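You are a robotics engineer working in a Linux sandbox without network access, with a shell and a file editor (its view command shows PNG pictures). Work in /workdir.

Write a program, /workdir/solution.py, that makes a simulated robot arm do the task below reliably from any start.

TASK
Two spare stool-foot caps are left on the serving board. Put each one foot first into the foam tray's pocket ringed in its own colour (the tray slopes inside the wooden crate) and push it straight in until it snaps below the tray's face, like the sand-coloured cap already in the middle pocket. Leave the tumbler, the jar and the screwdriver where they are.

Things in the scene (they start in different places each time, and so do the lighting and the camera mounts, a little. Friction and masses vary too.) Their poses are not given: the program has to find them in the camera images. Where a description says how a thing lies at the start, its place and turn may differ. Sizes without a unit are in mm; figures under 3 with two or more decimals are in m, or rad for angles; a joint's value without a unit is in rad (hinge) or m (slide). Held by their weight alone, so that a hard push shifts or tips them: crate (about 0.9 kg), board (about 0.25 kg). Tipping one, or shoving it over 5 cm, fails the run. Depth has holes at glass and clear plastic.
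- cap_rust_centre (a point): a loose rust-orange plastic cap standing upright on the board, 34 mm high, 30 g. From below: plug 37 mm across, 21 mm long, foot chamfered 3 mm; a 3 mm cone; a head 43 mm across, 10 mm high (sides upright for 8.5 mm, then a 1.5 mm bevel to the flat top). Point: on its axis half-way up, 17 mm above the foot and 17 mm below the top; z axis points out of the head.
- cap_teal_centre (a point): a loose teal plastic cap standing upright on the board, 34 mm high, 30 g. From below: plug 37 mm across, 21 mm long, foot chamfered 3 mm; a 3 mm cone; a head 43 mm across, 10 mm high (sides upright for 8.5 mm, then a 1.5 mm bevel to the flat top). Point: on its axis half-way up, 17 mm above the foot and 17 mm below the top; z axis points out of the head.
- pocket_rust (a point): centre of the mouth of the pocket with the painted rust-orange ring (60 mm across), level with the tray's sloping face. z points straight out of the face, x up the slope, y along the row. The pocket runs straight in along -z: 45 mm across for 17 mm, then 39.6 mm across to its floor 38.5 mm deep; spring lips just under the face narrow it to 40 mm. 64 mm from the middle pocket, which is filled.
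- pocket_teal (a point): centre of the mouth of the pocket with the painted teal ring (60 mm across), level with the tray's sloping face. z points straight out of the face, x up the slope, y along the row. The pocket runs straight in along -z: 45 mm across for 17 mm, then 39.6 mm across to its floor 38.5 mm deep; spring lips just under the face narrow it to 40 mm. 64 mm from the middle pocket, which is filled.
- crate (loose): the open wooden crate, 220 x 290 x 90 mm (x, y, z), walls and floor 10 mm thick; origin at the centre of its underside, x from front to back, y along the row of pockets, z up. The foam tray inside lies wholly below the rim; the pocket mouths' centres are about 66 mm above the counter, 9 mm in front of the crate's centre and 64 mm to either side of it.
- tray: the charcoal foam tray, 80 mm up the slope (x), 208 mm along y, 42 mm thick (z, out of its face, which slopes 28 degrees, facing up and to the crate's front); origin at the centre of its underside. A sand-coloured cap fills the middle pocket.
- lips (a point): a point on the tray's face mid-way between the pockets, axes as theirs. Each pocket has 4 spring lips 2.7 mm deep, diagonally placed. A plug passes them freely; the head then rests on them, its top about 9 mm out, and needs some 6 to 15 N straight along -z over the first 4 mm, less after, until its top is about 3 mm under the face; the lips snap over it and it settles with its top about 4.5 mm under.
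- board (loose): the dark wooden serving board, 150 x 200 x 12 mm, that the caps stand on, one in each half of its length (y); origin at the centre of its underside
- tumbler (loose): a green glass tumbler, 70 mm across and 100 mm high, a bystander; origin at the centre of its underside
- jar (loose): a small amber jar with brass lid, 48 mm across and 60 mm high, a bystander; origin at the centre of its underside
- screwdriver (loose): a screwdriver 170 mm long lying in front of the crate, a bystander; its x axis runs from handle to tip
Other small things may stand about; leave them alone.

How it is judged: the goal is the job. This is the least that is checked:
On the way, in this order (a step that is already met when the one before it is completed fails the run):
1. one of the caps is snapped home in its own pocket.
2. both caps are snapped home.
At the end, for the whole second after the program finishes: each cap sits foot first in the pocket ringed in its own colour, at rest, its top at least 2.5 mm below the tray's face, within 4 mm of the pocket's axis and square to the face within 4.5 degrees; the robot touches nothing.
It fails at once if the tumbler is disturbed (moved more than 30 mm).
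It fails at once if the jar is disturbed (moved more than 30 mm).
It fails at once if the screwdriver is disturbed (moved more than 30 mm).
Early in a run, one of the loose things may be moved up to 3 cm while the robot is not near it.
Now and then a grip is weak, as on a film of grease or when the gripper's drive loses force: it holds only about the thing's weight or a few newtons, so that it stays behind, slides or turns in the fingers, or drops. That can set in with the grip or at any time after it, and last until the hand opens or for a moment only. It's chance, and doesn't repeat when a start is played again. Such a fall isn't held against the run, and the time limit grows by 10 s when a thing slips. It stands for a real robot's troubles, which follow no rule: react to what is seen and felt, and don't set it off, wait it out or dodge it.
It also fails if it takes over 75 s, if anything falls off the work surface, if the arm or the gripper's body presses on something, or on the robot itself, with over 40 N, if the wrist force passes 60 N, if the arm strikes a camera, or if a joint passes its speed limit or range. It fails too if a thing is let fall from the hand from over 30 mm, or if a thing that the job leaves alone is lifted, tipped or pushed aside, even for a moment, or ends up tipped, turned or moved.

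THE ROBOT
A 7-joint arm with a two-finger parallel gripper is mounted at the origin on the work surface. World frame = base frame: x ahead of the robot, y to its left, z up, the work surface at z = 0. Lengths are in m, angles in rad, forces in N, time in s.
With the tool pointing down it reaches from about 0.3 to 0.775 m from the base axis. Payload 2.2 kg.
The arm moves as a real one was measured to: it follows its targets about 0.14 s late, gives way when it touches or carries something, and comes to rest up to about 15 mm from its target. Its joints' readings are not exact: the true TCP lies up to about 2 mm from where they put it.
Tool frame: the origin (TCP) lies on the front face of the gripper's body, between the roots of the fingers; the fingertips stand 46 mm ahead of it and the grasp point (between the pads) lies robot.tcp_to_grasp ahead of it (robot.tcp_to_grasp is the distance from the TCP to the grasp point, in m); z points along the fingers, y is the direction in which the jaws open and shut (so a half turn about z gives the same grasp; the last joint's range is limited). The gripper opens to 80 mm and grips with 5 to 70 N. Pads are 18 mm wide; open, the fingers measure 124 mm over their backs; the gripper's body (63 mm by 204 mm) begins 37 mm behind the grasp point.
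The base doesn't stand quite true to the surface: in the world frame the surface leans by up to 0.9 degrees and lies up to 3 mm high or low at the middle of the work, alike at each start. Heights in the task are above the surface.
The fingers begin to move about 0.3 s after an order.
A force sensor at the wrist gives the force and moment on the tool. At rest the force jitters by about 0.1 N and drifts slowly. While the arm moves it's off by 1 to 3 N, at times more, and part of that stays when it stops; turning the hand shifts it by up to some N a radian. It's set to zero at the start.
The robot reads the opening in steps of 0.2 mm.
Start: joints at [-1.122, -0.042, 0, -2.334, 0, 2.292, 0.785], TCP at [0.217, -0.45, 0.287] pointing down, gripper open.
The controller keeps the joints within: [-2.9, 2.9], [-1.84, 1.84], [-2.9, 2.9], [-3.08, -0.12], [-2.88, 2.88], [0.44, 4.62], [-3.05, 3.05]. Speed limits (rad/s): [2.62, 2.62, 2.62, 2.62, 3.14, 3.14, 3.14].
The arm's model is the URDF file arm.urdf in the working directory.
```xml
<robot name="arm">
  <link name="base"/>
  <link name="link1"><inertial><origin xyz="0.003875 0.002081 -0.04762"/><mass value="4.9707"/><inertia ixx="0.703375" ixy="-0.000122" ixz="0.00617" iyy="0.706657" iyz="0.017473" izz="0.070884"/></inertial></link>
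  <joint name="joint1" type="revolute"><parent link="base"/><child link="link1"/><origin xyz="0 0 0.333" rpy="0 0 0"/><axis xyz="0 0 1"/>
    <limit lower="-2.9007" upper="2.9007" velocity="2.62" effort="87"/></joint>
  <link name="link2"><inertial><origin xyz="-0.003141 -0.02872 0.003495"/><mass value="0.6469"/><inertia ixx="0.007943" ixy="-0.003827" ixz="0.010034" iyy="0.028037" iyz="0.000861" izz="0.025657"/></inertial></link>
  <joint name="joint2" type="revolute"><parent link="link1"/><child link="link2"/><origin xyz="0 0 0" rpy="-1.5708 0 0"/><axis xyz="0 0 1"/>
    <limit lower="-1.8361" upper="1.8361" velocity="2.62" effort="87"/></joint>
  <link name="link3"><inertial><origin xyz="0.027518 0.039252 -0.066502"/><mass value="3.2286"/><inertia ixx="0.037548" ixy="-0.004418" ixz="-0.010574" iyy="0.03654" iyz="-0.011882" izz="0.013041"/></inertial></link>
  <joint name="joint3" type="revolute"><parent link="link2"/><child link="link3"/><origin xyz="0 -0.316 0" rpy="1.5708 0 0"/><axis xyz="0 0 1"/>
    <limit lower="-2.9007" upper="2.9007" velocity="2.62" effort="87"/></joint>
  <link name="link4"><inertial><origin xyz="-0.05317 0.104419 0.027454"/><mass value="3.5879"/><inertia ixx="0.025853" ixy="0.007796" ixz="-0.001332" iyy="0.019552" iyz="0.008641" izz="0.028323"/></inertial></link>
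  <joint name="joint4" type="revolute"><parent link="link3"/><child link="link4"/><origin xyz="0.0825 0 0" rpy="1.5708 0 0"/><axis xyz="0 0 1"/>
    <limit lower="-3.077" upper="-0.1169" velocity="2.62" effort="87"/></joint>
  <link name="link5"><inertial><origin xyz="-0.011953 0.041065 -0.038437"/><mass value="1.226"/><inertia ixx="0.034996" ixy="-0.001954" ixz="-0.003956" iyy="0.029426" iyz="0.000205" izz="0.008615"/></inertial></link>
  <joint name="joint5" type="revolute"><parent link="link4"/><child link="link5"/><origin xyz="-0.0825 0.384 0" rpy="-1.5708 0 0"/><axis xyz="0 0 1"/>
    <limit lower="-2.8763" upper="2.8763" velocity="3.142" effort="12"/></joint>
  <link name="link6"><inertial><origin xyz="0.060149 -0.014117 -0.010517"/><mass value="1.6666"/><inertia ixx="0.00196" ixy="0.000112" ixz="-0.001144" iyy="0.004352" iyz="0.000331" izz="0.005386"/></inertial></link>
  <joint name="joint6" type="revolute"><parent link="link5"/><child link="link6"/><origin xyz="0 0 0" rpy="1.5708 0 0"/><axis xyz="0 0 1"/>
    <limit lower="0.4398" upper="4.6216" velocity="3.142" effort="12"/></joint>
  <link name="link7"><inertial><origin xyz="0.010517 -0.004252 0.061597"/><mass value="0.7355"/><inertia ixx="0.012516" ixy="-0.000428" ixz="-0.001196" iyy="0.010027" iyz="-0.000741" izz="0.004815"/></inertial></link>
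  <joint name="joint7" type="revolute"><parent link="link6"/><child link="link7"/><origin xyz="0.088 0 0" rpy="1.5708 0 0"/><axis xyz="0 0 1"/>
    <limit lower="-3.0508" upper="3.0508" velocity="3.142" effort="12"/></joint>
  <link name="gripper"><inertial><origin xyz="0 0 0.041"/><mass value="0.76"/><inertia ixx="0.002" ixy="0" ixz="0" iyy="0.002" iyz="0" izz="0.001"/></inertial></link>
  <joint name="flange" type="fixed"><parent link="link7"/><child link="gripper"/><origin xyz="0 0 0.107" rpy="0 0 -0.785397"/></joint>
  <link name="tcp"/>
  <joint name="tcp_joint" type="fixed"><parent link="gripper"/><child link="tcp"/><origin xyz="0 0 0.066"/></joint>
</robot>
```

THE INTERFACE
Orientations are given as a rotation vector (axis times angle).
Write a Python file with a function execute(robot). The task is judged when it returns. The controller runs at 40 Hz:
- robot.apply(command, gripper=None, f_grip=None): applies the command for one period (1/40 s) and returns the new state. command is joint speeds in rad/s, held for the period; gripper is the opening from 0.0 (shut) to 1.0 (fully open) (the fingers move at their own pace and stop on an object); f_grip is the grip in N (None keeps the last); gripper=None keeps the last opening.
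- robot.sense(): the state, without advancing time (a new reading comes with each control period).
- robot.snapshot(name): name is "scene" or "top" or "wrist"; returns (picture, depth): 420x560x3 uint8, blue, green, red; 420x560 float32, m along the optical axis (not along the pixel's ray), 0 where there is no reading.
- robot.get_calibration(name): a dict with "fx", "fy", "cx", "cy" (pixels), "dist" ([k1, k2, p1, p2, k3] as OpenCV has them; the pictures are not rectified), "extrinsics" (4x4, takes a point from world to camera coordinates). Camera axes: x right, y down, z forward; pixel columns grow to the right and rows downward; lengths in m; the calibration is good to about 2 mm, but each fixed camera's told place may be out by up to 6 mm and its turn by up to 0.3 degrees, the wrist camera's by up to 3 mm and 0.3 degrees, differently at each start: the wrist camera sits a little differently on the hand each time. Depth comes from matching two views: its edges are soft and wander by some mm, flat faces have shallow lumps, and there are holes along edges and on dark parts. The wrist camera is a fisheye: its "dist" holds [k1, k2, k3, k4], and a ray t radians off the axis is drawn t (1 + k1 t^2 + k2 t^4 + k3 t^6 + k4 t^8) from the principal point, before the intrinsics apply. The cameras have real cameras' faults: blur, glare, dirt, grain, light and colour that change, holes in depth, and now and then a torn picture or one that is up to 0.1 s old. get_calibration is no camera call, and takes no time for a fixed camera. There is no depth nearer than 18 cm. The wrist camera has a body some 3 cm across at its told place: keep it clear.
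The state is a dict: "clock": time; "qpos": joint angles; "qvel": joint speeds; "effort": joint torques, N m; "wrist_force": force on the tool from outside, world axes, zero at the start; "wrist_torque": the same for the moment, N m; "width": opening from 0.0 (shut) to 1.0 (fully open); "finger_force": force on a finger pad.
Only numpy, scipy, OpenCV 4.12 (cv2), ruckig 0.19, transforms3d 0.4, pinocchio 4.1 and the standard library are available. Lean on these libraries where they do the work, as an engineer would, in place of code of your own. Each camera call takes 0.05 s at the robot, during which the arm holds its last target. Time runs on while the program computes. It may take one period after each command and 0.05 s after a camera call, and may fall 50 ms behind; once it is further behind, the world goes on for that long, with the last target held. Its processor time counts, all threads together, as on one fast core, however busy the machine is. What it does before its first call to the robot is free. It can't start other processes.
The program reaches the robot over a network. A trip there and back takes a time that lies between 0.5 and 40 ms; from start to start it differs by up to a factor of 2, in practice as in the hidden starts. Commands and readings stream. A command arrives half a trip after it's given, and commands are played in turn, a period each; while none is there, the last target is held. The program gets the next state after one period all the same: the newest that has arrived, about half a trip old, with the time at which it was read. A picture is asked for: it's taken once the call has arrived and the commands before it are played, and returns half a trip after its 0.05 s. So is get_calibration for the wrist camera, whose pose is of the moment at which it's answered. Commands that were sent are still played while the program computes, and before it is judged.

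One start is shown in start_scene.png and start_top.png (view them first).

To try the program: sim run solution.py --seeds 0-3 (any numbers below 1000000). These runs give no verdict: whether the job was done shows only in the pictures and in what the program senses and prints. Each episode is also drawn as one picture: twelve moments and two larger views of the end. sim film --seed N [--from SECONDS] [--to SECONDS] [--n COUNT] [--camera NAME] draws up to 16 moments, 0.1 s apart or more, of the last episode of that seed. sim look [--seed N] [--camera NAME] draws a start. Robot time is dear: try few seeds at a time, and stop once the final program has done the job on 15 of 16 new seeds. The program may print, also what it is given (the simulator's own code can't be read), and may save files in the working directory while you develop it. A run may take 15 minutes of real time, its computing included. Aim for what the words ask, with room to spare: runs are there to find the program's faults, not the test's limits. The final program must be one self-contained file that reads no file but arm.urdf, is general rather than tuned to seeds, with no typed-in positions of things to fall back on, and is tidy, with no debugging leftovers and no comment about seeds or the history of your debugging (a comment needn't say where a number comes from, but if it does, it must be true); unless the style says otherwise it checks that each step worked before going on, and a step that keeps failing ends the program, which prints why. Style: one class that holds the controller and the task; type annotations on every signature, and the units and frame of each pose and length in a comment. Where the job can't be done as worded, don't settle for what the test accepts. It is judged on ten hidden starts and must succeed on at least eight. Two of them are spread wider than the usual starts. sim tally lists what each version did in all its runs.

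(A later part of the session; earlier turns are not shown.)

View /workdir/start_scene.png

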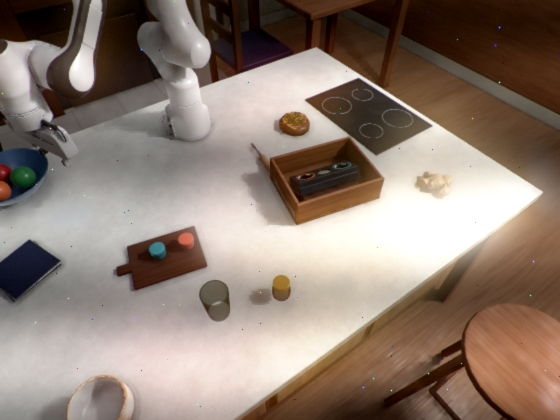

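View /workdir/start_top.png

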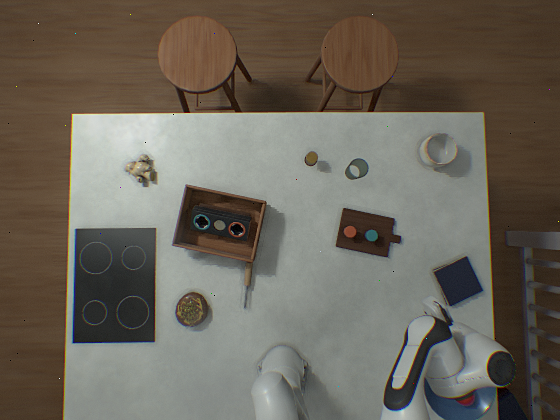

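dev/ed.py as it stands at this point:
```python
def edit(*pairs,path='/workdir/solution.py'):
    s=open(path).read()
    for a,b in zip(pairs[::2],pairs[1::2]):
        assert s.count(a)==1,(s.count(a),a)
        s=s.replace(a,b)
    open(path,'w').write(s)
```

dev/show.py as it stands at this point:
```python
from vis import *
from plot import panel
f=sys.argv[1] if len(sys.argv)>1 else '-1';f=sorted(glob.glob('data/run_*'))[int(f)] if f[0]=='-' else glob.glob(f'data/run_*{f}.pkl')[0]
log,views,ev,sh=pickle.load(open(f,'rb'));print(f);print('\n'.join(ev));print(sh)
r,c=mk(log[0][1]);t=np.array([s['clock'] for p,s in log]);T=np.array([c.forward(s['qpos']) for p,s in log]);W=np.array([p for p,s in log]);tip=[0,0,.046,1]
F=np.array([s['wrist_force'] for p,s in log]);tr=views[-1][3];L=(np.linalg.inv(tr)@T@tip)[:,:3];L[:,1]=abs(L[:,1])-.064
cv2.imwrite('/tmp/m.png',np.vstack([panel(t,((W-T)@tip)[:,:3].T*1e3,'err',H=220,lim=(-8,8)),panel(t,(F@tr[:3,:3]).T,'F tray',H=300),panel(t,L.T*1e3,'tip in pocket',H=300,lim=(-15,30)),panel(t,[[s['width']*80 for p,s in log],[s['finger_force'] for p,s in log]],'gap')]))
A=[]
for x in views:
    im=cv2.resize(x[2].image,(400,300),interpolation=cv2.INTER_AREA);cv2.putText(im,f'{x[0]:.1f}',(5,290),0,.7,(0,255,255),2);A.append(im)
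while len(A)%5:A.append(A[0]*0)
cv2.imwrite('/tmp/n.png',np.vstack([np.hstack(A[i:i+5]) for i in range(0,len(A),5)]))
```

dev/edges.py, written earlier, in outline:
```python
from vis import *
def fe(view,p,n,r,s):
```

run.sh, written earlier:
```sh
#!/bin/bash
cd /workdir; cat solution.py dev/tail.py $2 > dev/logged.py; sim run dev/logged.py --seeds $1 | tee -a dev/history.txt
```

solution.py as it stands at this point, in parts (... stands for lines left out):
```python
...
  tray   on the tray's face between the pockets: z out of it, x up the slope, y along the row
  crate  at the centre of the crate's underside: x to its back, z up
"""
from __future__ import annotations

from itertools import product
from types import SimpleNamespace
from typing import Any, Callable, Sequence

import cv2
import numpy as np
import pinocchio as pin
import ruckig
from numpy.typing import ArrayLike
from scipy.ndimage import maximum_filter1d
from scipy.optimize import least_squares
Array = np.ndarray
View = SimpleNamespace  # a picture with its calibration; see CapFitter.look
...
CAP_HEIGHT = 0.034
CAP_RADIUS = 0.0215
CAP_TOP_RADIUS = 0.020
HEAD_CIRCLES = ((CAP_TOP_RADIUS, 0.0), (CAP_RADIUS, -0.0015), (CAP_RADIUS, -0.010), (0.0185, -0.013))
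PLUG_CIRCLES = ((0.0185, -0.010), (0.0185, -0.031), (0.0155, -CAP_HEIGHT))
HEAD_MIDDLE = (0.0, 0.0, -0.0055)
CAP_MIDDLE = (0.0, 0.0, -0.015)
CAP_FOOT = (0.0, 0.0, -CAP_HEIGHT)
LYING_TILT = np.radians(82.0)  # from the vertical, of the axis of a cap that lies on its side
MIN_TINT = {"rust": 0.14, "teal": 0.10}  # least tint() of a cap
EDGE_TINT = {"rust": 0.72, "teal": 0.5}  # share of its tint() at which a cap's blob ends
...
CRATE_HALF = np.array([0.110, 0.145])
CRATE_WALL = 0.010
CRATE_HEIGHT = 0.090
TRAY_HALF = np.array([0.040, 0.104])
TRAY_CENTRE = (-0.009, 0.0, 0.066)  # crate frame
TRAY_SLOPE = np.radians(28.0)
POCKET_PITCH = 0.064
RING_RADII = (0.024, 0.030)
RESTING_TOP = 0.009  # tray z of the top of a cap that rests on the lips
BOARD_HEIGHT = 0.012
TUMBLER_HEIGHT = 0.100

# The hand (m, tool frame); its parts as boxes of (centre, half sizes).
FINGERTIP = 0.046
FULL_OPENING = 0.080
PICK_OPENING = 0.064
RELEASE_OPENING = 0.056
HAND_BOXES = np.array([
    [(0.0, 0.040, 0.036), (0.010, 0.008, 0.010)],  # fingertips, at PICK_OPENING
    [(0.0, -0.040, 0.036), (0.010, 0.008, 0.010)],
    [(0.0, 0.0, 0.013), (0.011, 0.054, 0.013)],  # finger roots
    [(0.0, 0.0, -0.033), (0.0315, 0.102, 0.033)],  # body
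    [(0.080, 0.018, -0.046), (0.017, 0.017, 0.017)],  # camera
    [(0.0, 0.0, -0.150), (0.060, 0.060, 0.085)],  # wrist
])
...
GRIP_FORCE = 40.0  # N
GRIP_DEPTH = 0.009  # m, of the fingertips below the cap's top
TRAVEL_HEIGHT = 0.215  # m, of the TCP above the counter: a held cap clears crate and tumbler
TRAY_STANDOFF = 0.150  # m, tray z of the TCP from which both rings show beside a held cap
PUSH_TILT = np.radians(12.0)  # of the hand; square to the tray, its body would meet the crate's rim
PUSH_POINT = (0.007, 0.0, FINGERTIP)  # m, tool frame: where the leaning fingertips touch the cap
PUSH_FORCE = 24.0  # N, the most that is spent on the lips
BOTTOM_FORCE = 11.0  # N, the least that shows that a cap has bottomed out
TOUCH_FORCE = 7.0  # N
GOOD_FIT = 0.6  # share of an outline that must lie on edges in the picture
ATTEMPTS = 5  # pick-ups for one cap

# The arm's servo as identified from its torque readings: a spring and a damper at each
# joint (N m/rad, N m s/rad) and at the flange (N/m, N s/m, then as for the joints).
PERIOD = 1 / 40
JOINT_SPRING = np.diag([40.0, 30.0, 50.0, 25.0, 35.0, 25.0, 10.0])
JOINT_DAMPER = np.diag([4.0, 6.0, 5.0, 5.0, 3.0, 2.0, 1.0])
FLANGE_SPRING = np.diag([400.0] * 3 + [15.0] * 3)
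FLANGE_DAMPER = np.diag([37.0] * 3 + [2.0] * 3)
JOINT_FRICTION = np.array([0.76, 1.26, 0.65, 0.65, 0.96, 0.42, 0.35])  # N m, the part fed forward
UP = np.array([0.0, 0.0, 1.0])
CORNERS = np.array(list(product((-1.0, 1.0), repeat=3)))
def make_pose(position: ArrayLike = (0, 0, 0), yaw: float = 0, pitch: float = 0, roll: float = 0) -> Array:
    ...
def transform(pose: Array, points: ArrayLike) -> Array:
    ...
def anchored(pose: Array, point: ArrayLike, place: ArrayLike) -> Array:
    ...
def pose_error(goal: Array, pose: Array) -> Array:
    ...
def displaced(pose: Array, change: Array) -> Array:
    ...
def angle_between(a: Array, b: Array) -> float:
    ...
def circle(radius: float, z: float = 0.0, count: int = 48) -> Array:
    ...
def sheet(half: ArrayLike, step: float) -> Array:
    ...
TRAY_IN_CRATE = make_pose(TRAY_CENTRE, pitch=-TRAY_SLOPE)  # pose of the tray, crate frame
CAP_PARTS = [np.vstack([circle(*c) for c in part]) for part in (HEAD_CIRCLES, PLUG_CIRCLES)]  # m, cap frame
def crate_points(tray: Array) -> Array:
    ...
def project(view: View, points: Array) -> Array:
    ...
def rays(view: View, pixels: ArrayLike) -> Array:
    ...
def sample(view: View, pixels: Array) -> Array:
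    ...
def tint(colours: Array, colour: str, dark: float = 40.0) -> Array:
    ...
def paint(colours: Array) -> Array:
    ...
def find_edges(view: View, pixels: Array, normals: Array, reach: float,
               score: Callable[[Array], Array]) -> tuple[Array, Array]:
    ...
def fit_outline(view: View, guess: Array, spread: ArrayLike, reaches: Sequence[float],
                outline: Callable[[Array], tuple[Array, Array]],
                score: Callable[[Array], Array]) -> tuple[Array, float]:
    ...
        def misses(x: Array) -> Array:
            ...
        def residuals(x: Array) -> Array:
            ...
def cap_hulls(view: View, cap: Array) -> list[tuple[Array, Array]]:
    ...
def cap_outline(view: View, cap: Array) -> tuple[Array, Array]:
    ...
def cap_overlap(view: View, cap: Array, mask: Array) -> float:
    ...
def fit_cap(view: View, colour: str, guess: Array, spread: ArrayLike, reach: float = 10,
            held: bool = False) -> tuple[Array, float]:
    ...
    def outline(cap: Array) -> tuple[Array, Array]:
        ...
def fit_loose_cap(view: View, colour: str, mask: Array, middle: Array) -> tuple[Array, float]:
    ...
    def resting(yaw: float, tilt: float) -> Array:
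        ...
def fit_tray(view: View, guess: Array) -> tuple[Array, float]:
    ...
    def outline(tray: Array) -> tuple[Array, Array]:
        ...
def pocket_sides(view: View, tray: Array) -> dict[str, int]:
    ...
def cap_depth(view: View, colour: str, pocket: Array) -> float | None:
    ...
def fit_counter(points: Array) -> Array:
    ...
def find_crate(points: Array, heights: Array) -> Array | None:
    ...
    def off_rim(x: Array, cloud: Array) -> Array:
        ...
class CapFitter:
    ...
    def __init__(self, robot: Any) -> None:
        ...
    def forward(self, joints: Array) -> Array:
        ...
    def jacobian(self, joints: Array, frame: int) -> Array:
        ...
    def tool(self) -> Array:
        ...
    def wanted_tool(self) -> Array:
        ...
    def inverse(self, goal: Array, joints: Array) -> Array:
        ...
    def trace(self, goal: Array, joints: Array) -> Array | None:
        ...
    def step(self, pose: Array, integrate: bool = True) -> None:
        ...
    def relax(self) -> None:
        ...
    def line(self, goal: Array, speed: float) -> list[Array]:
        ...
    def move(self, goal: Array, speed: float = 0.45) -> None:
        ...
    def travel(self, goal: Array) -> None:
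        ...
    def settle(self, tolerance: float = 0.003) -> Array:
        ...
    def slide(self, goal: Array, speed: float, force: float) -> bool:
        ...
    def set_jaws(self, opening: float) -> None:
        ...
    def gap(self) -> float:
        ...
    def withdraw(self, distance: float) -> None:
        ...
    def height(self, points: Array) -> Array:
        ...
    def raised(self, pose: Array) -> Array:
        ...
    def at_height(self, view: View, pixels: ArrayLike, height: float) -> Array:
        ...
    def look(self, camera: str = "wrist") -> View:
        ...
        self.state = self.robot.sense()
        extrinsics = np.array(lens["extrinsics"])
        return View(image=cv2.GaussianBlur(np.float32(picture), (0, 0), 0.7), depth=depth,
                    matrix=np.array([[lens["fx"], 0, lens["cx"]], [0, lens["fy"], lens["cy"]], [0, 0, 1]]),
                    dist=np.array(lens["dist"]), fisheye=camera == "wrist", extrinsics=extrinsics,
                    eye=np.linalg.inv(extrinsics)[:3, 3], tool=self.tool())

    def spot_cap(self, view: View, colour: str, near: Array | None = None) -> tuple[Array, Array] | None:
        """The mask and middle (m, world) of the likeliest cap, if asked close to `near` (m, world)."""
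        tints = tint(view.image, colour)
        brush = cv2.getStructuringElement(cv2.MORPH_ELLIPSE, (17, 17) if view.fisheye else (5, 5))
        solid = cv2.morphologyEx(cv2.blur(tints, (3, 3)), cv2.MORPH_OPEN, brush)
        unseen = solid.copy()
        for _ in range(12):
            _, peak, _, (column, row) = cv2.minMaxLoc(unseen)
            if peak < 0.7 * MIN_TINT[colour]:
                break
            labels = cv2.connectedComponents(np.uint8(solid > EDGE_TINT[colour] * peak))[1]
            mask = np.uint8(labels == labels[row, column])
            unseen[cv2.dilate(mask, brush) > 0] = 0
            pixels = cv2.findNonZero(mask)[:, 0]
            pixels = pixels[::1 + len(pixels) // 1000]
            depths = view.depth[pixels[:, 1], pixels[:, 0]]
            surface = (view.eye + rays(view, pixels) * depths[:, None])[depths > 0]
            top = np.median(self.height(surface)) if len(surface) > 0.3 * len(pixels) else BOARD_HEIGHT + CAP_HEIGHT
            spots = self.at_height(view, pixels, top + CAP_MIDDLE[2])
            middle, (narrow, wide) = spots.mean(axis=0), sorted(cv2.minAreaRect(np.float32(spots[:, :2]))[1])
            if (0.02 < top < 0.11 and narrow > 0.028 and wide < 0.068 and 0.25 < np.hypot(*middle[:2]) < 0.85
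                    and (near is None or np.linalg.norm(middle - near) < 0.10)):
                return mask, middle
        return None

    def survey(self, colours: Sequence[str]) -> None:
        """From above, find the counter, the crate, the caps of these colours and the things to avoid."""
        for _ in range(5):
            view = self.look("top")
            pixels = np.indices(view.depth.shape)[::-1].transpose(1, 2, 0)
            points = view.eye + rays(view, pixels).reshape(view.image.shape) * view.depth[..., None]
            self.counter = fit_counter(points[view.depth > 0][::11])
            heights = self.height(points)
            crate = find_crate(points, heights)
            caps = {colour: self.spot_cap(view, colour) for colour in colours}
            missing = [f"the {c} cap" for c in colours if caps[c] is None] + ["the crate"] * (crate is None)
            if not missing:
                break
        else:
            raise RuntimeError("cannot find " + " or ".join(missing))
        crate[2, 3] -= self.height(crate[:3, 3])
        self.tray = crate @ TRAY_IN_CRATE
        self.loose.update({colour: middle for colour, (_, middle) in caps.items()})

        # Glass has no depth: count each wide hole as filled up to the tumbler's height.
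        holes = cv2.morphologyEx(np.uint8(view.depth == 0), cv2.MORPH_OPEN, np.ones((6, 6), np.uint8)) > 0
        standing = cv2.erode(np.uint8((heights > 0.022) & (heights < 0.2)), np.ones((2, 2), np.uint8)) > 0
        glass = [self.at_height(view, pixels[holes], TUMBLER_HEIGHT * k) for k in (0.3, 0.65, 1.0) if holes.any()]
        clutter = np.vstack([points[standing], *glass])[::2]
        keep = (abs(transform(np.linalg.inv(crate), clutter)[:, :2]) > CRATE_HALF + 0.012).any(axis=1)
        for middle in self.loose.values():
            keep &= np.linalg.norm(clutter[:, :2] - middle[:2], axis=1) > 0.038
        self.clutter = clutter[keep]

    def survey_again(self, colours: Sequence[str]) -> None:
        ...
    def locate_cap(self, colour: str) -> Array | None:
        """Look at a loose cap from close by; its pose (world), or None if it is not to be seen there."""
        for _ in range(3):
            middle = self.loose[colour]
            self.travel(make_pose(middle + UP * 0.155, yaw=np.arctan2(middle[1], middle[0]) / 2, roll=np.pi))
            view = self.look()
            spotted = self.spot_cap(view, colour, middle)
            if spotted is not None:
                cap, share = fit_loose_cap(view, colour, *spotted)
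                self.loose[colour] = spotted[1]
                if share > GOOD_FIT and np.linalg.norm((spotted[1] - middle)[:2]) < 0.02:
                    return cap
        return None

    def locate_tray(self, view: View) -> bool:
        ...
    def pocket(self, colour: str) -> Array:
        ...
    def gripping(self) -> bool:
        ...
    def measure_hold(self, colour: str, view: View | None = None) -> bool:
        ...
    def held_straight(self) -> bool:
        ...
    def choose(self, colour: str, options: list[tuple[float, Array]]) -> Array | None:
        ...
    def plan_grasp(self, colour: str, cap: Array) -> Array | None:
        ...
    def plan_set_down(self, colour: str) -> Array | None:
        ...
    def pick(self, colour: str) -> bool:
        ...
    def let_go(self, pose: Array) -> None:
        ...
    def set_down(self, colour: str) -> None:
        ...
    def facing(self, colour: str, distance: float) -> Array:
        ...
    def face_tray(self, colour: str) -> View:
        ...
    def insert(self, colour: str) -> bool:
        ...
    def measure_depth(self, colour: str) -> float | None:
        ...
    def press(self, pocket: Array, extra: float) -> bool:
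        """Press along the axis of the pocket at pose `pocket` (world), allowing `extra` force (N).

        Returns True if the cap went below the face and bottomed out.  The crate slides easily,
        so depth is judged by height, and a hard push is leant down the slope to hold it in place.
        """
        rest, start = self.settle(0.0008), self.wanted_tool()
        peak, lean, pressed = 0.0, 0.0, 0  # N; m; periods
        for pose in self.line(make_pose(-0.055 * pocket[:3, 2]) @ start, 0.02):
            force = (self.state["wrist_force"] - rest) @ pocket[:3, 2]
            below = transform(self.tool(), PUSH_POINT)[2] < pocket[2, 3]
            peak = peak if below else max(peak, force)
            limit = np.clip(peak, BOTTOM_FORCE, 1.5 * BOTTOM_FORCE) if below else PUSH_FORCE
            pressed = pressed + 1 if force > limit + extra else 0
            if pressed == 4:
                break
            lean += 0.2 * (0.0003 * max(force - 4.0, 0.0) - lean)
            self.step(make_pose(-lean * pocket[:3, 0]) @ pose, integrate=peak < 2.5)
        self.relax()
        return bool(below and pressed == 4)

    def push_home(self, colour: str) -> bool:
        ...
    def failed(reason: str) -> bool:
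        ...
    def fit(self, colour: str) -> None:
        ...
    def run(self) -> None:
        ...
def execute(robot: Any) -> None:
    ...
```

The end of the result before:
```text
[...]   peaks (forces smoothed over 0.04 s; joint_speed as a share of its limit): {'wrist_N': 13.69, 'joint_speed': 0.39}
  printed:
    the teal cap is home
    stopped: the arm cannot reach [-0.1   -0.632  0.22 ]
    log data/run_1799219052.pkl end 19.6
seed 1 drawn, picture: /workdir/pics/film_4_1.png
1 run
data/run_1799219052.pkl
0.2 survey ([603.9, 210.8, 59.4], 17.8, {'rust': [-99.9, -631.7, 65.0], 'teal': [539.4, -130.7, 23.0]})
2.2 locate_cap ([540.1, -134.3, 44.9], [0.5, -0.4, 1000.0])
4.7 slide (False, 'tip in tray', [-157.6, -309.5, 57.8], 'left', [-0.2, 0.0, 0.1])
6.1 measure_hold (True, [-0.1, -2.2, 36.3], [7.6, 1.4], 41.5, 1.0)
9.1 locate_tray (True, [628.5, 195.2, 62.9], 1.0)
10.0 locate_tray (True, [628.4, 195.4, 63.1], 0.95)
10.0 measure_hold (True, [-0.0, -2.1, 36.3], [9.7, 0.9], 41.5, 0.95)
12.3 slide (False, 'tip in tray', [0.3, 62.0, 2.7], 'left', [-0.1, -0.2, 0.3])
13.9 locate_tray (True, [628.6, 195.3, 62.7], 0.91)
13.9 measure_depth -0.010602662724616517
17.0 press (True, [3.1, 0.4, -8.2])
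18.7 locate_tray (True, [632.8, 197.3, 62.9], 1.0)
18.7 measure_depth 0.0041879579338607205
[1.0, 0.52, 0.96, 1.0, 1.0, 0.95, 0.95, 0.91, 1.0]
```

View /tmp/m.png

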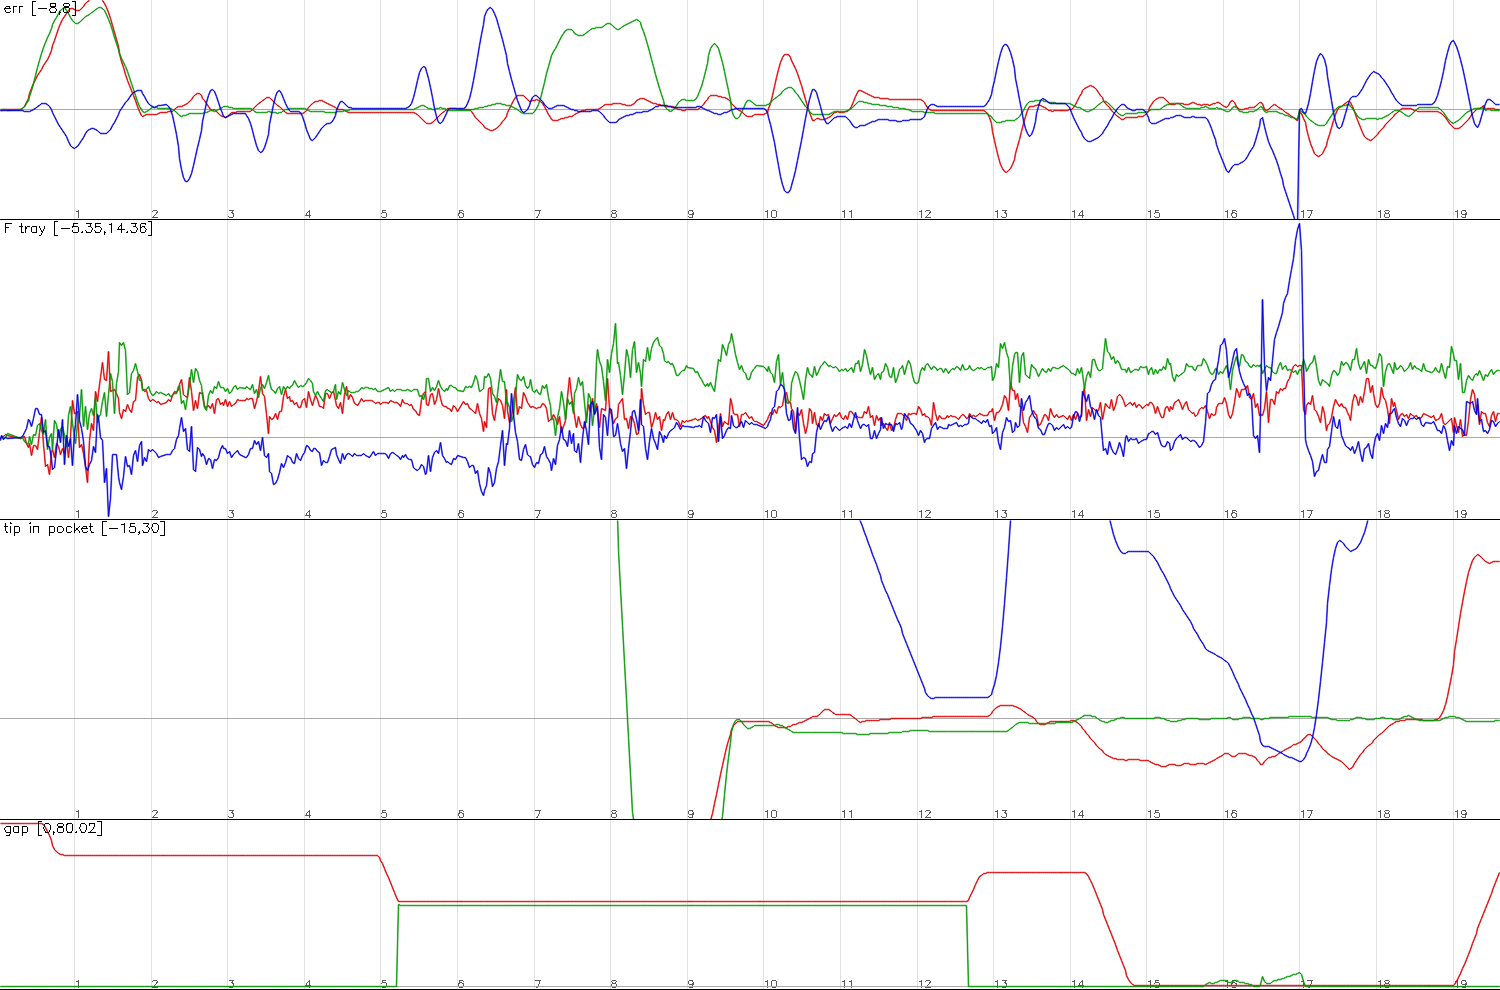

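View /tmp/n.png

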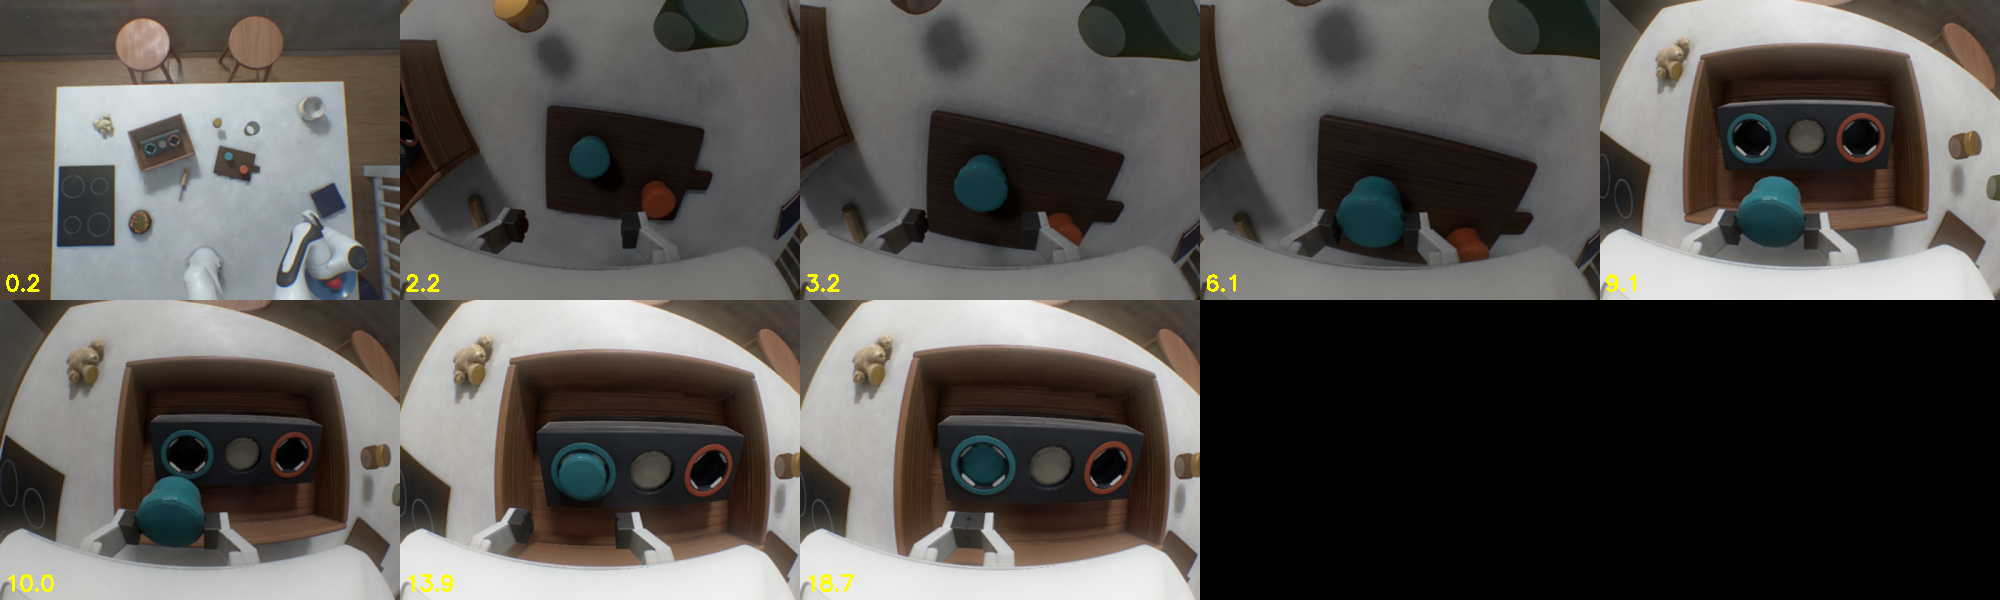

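```bash
cd /workdir/dev; python3 - <<'E'
from ed import edit
edit('''    def spot_cap(self, view: View, colour: str, near: Array | None = None) -> tuple[Array, Array] | None:
        """The mask and middle (m, world) of the likeliest cap, if asked close to `near` (m, world)."""
''','''    def spot_caps(self, view: View, colour: str) -> Iterator[tuple[Array, Array]]:
        """The masks and middles (m, world) of blobs like a cap of this colour, the best-coloured first."""
''',
'''            if (0.02 < top < 0.11 and narrow > 0.028 and wide < 0.068 and 0.25 < np.hypot(*middle[:2]) < 0.85
                    and (near is None or np.linalg.norm(middle - near) < 0.10)):
                return mask, middle
        return None
''','''            if 0.02 < top < 0.11 and narrow > 0.028 and wide < 0.068 and 0.25 < np.hypot(*middle[:2]) < 0.85:
                yield mask, middle

    def find_caps(self, view: View, colours: Sequence[str]) -> dict[str, Array] | None:
        """The middles (m, world) of the caps of these colours, told from other things by where they are.

        At first the two stand together on the board; later a cap is where nothing else was.
        """
        for middles in product(*([middle for _, middle in self.spot_caps(view, c)] for c in colours)):
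            if self.loose:
                likely = all((np.linalg.norm(self.clutter - m, axis=1) < 0.025).sum() < 5 for m in middles)
            else:
                likely = np.linalg.norm(middles[0] - middles[1]) < BOARD_DIAGONAL and all(
                    abs(self.height(m) - CAP_MIDDLE[2] - BOARD_HEIGHT - CAP_HEIGHT) < 0.016 for m in middles)
            if likely:
                return dict(zip(colours, middles))
        return None
''',
'''            caps = {colour: self.spot_cap(view, colour) for colour in colours}
            missing = [f"the {c} cap" for c in colours if caps[c] is None] + ["the crate"] * (crate is None)
            if not missing:
                break
        else:
            raise RuntimeError("cannot find " + " or ".join(missing))
''','''            caps = self.find_caps(view, colours)
            if crate is not None and caps is not None:
                break
        else:
            raise RuntimeError("cannot find the " + ("crate" if crate is None else " and ".join(colours) + " cap"))
''','''self.loose.update({colour: middle for colour, (_, middle) in caps.items()})''','self.loose.update(caps)',
'''            spotted = self.spot_cap(view, colour, middle)
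''','''            spotted = next((s for s in self.spot_caps(view, colour) if np.linalg.norm(s[1] - middle) < 0.1), None)
''','Callable, Sequence','Callable, Iterator, Sequence','BOARD_HEIGHT = 0.012\n','BOARD_HEIGHT = 0.012\nBOARD_DIAGONAL = 0.250\n',
'0.0003 * max(force - 4.0','0.0004 * max(force - 3.0','BOTTOM_FORCE = 11.0','BOTTOM_FORCE = 9.0')
E
cd ..; time dev/run.sh 2-5; for i in 4 3 2 1; do python3 dev/show.py -$i; done
```

```text
seed 2: ran (40.57 s, 0.34 s of it while the program computed)
  peaks (forces smoothed over 0.04 s; joint_speed as a share of its limit): {'wrist_N': 11.67, 'joint_speed': 0.43}
  printed:
    the rust cap is home
    the teal cap is home
    done: both caps are home
    log data/run_1799219143.pkl end 39.2083
seed 3: ran (41.16 s, 0.37 s of it while the program computed)
  peaks (forces smoothed over 0.04 s; joint_speed as a share of its limit): {'wrist_N': 11.06, 'joint_speed': 0.43}
  printed:
    the rust cap is home
    the teal cap is home
    done: both caps are home
    log data/run_1799219138.pkl end 39.7917
seed 4: ran (39.86 s, 0.23 s of it while the program computed)
  peaks (forces smoothed over 0.04 s; joint_speed as a share of its limit): {'wrist_N': 11.5, 'joint_speed': 0.42}
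  printed:
    the teal cap is home
    the rust cap is home
    done: both caps are home
    log data/run_1799219142.pkl end 38.4917
seed 5: ran (47.15 s, 0.27 s of it while the program computed)
  peaks (forces smoothed over 0.04 s; joint_speed as a share of its limit): {'wrist_N': 12.45, 'joint_speed': 0.42}
  printed:
    the rust cap is home
    the teal cap is home
    done: both caps are home
    log data/run_1799219155.pkl end 45.775
seed 2 drawn, picture: /workdir/pics/film_8_2.png
seed 3 drawn, picture: /workdir/pics/film_8_3.png
seed 4 drawn, picture: /workdir/pics/film_8_4.png
seed 5 drawn, picture: /workdir/pics/film_8_5.png
4 run
data/run_1799219138.pkl
0.2 survey ([637.5, 198.1, 64.4], 3.1, {'rust': [382.6, -198.4, 32.7], 'teal': [341.6, -285.7, 33.0]})
1.9 locate_cap ([382.9, -188.7, 46.3], [-1.0, 5.6, 1000.0])
5.8 slide (False, 'tip in tray', [-255.1, -375.0, 105.5], 'left', [-0.3, 0.2, 0.2])
7.2 measure_hold (True, [0.1, -0.4, 36.4], [-1.2, 1.5], 41.5, 0.95)
11.2 locate_tray (True, [656.9, 194.0, 63.8], 1.0)
12.3 locate_tray (True, [657.0, 194.0, 64.2], 0.98)
12.3 measure_hold (True, [-0.2, -0.4, 36.5], [-3.3, 2.2], 41.5, 0.75)
14.7 slide (False, 'tip in tray', [0.1, -64.3, 2.7], 'left', [-0.2, -0.2, 0.3])
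16.3 locate_tray (True, [657.0, 193.8, 64.5], 1.0)
16.3 measure_depth -0.010871196647374466
19.3 press (True, [1.7, 0.1, -8.7])
21.1 locate_tray (True, [660.9, 194.4, 64.3], 1.0)
21.1 measure_depth 0.0037157970841699183
23.8 locate_cap ([340.6, -279.4, 48.1], [0.7, -0.5, 1000.0])
26.2 slide (False, 'tip in tray', [-326.1, -448.2, 142.8], 'left', [-0.3, 0.1, 0.1])
27.6 measure_hold (True, [-0.5, -0.1, 37.2], [5.5, -1.2], 41.5, 1.0)
31.0 locate_tray (True, [660.8, 194.7, 63.9], 0.95)
31.0 measure_hold (True, [-0.3, -0.1, 37.0], [3.6, -1.0], 41.5, 0.81)
33.5 slide (False, 'tip in tray', [0.3, 63.9, 2.7], 'left', [-0.1, 0.0, 0.3])
35.0 locate_tray (True, [660.9, 194.5, 63.9], 0.98)
35.0 measure_depth -0.010918013309467496
38.1 press (True, [1.9, 0.4, -8.6])
39.8 locate_tray (True, [664.6, 195.8, 63.8], 1.0)
39.8 measure_depth 0.003686680712755884
[0.94, 0.58, 0.99, 0.95, 1.0, 0.98, 0.74, 0.77, 0.74, 0.64, 0.77, 0.75, 1.0, 1.0, 0.95, 0.61, 0.91, 1.0, 0.95, 0.8, 0.79, 0.76, 0.71, 0.79, 0.81, 0.98, 1.0]
data/run_1799219142.pkl
0.2 survey ([618.3, 216.9, 58.9], -16.9, {'rust': [548.8, -343.7, 23.1], 'teal': [513.8, -270.9, 27.8]})
1.9 locate_cap ([517.8, -268.3, 43.3], [0.7, -1.9, 1000.0])
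5.5 slide (False, 'tip in tray', [28.8, -492.4, -43.1], 'left', [-0.1, 0.1, 0.1])
6.9 measure_hold (True, [-0.0, -0.3, 36.2], [0.3, -1.4], 41.6, 0.98)
9.9 locate_tray (True, [638.9, 212.1, 60.5], 1.0)
10.9 locate_tray (True, [639.0, 212.1, 60.7], 0.97)
10.9 measure_hold (True, [-0.1, -0.3, 36.0], [-4.7, -1.5], 41.6, 0.8)
13.2 slide (False, 'tip in tray', [-0.3, 63.9, 2.8], 'left', [0.0, -0.2, 0.3])
14.8 locate_tray (True, [639.0, 212.0, 60.7], 1.0)
14.8 measure_depth -0.010883931750739715
17.7 press (True, [0.8, 0.5, -4.1])
19.3 locate_tray (True, [641.4, 212.7, 60.6], 1.0)
19.3 measure_depth 0.0036023880416498986
22.5 locate_cap ([553.5, -335.8, 44.4], [2.2, 2.4, 1000.0])
24.9 slide (False, 'tip in tray', [56.1, -549.6, -64.4], 'left', [-0.1, 0.0, 0.1])
26.3 measure_hold (True, [-0.1, -0.3, 36.4], [0.2, -2.2], 41.5, 1.0)
29.8 locate_tray (True, [641.1, 212.7, 60.6], 0.97)
29.8 measure_hold (True, [-0.5, -0.3, 36.6], [-14.3, -1.3], 41.5, 0.78)
32.2 slide (False, 'tip in tray', [-0.0, -64.2, 2.7], 'left', [-0.2, -0.0, 0.3])
33.7 locate_tray (True, [641.1, 212.6, 60.7], 1.0)
33.7 measure_depth -0.010840798991920595
36.7 press (True, [0.6, 0.2, -3.7])
38.5 locate_tray (True, [642.5, 212.7, 60.5], 1.0)
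38.5 measure_depth 0.003546697567737018
[0.86, 0.65, 0.74, 0.98, 1.0, 0.97, 0.79, 0.79, 0.83, 0.72, 0.77, 0.8, 1.0, 1.0, 0.92, 0.55, 0.96, 1.0, 0.97, 0.74, 0.76, 0.68, 0.59, 0.76, 0.78, 1.0, 1.0]
data/run_1799219143.pkl
0.2 survey ([613.2, 235.1, 66.3], -3.5, {'rust': [614.2, -317.5, 33.4], 'teal': [542.8, -358.2, 34.5]})
2.4 locate_cap ([604.4, -310.6, 46.4], [-1.0, 5.4, 1000.0])
4.8 slide (False, 'tip in tray', [8.4, -547.4, -36.3], 'left', [-0.0, -0.0, 0.2])
6.2 measure_hold (True, [-0.1, -0.0, 36.4], [1.4, -1.9], 41.5, 1.0)
10.1 locate_tray (True, [618.2, 246.9, 61.0], 1.0)
11.0 locate_tray (True, [618.4, 247.0, 60.9], 0.98)
11.0 measure_hold (True, [-0.2, -0.0, 36.6], [-0.1, -1.6], 41.5, 0.22)
13.4 slide (False, 'tip in tray', [0.1, -63.7, 2.7], 'left', [-0.1, -0.3, 0.3])
14.9 locate_tray (True, [618.4, 247.0, 61.2], 1.0)
14.9 measure_depth -0.010862046268941637
18.1 press (True, [0.9, 0.1, -5.7])
19.9 locate_tray (True, [620.2, 247.4, 61.0], 1.0)
19.9 measure_depth 0.0035775108859108537
23.1 locate_cap ([532.3, -356.6, 46.2], [-0.2, -0.2, 1000.0])
25.6 slide (False, 'tip in tray', [-58.0, -608.3, -0.0], 'left', [-0.1, -0.0, 0.2])
27.0 measure_hold (True, [-0.3, 0.0, 36.5], [0.8, -1.3], 41.5, 1.0)
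30.6 locate_tray (True, [619.7, 247.5, 61.1], 0.95)
30.6 measure_hold (True, [0.1, 0.2, 36.1], [-0.1, -0.8], 41.5, 0.34)
33.0 slide (False, 'tip in tray', [0.0, 64.0, 2.7], 'left', [-0.2, 0.2, 0.3])
34.5 locate_tray (True, [619.7, 247.5, 61.1], 0.92)
34.5 measure_depth -0.01089578551563553
37.5 press (True, [0.8, 0.3, -5.6])
39.2 locate_tray (True, [621.9, 248.3, 61.0], 1.0)
39.2 measure_depth 0.003593697803719126
[0.98, 0.63, 1.0, 1.0, 1.0, 0.98, 0.77, 0.77, 0.76, 0.66, 0.77, 0.22, 1.0, 1.0, 0.92, 0.57, 0.93, 1.0, 0.95, 0.77, 0.77, 0.72, 0.67, 0.75, 0.34, 0.92, 1.0]
data/run_1799219155.pkl
0.2 survey ([571.6, 120.2, 64.4], -8.6, {'rust': [399.4, -316.1, 30.5], 'teal': [345.6, -357.0, 31.2]})
1.7 locate_cap ([403.7, -311.4, 44.4], [2.2, 2.4, 1000.0])
5.4 slide (False, 'tip in tray', [-102.7, -452.4, 22.8], 'left', [-0.2, 0.1, 0.1])
6.8 measure_hold (True, [0.2, 0.3, 36.0], [5.7, 0.4], 41.5, 1.0)
12.6 locate_tray (True, [547.0, 131.5, 63.3], 0.99)
13.5 locate_tray (True, [547.3, 131.3, 63.1], 0.96)
13.5 measure_hold (True, [0.2, 0.5, 36.3], [3.3, 0.4], 41.5, 0.82)
16.1 slide (False, 'tip in tray', [0.1, -63.5, 2.7], 'left', [-0.2, -0.0, 0.2])
17.6 locate_tray (True, [547.2, 131.5, 63.3], 1.0)
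17.6 measure_depth -0.010879904438017679
21.1 press (True, [1.8, 0.2, -5.8])
23.4 locate_tray (True, [550.7, 131.4, 63.2], 1.0)
23.4 measure_depth 0.004122486495334054
27.9 locate_cap ([347.8, -358.2, 45.8], [2.5, -4.2, 1000.0])
30.4 slide (False, 'tip in tray', [-132.6, -512.5, 36.4], 'left', [-0.2, 0.2, 0.1])
31.9 measure_hold (True, [-0.5, 0.5, 37.3], [1.7, -1.9], 41.6, 1.0)
36.9 locate_tray (True, [550.3, 131.6, 63.3], 0.94)
36.9 measure_hold (True, [-0.3, 0.6, 37.1], [5.5, -2.1], 41.6, 0.82)
39.3 slide (False, 'tip in tray', [0.6, 64.6, 2.6], 'left', [-0.2, 0.1, 0.3])
40.8 locate_tray (True, [550.3, 131.7, 63.2], 0.95)
40.8 measure_depth -0.01090191314965079
43.9 press (True, [1.9, 0.6, -5.7])
45.8 locate_tray (True, [554.1, 132.5, 63.1], 1.0)
45.8 measure_depth 0.004512494249568308
[0.98, 0.58, 1.0, 1.0, 0.99, 0.96, 0.8, 0.8, 0.8, 0.7, 0.79, 0.82, 1.0, 1.0, 0.94, 0.61, 0.85, 1.0, 0.94, 0.79, 0.81, 0.8, 0.75, 0.82, 0.82, 0.95, 1.0]

real	1m28.791s
user	0m0.033s
sys	0m0.007s
```

View /workdir/pics/film_8_5.png

```bash
cd /workdir; cat > dev/h.py <<'E'
from edges import *
rows=[]
for f in sorted(glob.glob('data/run_*'))[2:6]:
    log,views,ev,sh=pickle.load(open(f,'rb'))
    for x in views:x[2].image=np.float32(x[2].image)
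    r,c=mk(log[0][1]);A=[]
    _,_,v,c.tray,c.held,c.loose,c.counter=views[1];col=min(c.loose,key=lambda k:np.linalg.norm(c.loose[k]-c.tray[:3,3]))
    m,mid=next(c.spot_caps(v,col));cap,s=S.fit_cap(v,col,S.make_pose(mid+[0,0,.015]),[.01]*6);A.append(draw((400,400),f'{s:.2f}'));print(mid[2]+.015,(v.depth[m>0]>0).mean(),cap[:3,3])
    cap,s=S.fit_cap(views[2][2],col,cap,[.003]*3+[.005]*3);A.append(draw((400,400),f'{s:.2f}'));print('      ',cap[:3,3])
    for k in (3,5):
        cap,s=S.fit_cap(views[k][2],col,views[k][4],[.001]*3+[.005,.04,.005],7,True);A.append(draw((400,400),f'{s:.2f}'))
    rows.append(np.hstack(A))
cv2.imwrite('/tmp/m.png',np.vstack(rows))
E
python3 dev/h.py
```

View /tmp/m.png

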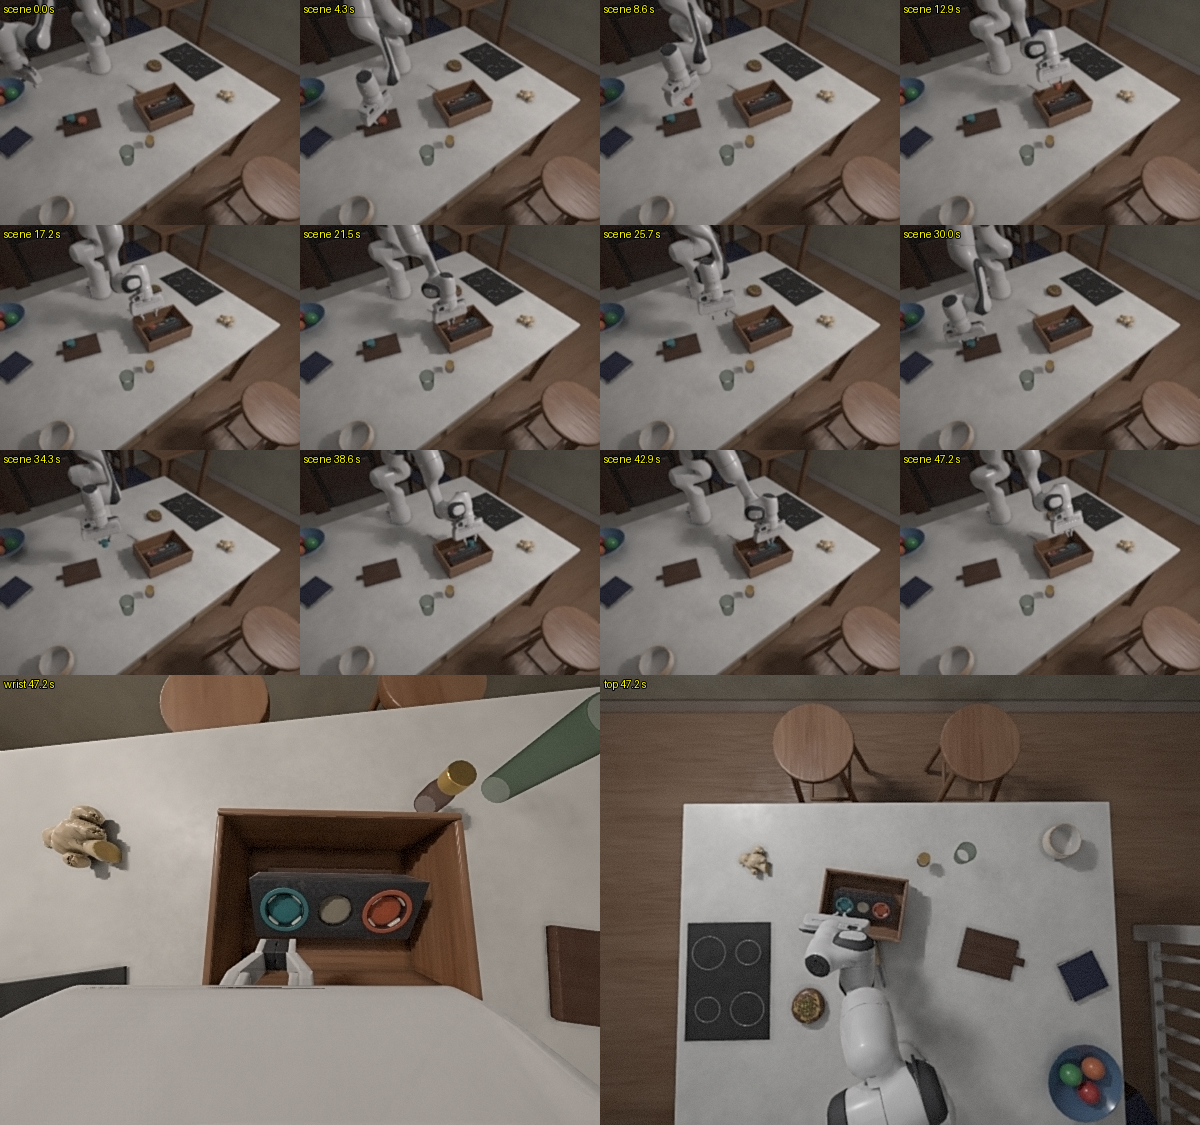

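```text
0.04838958206314753 0.9338422391857506 [ 0.3828 -0.1886  0.0461]
       [ 0.383 -0.191  0.047]
0.04588639284740455 0.9907578558225508 [ 0.5178 -0.2683  0.0433]
       [ 0.5187 -0.2675  0.0435]
0.04746999337891485 0.953853046594982 [ 0.6044 -0.3107  0.0465]
       [ 0.6045 -0.3127  0.0474]
0.04719588426470077 0.9215139442231076 [ 0.4037 -0.3113  0.0443]
       [ 0.4038 -0.3119  0.0454]
```

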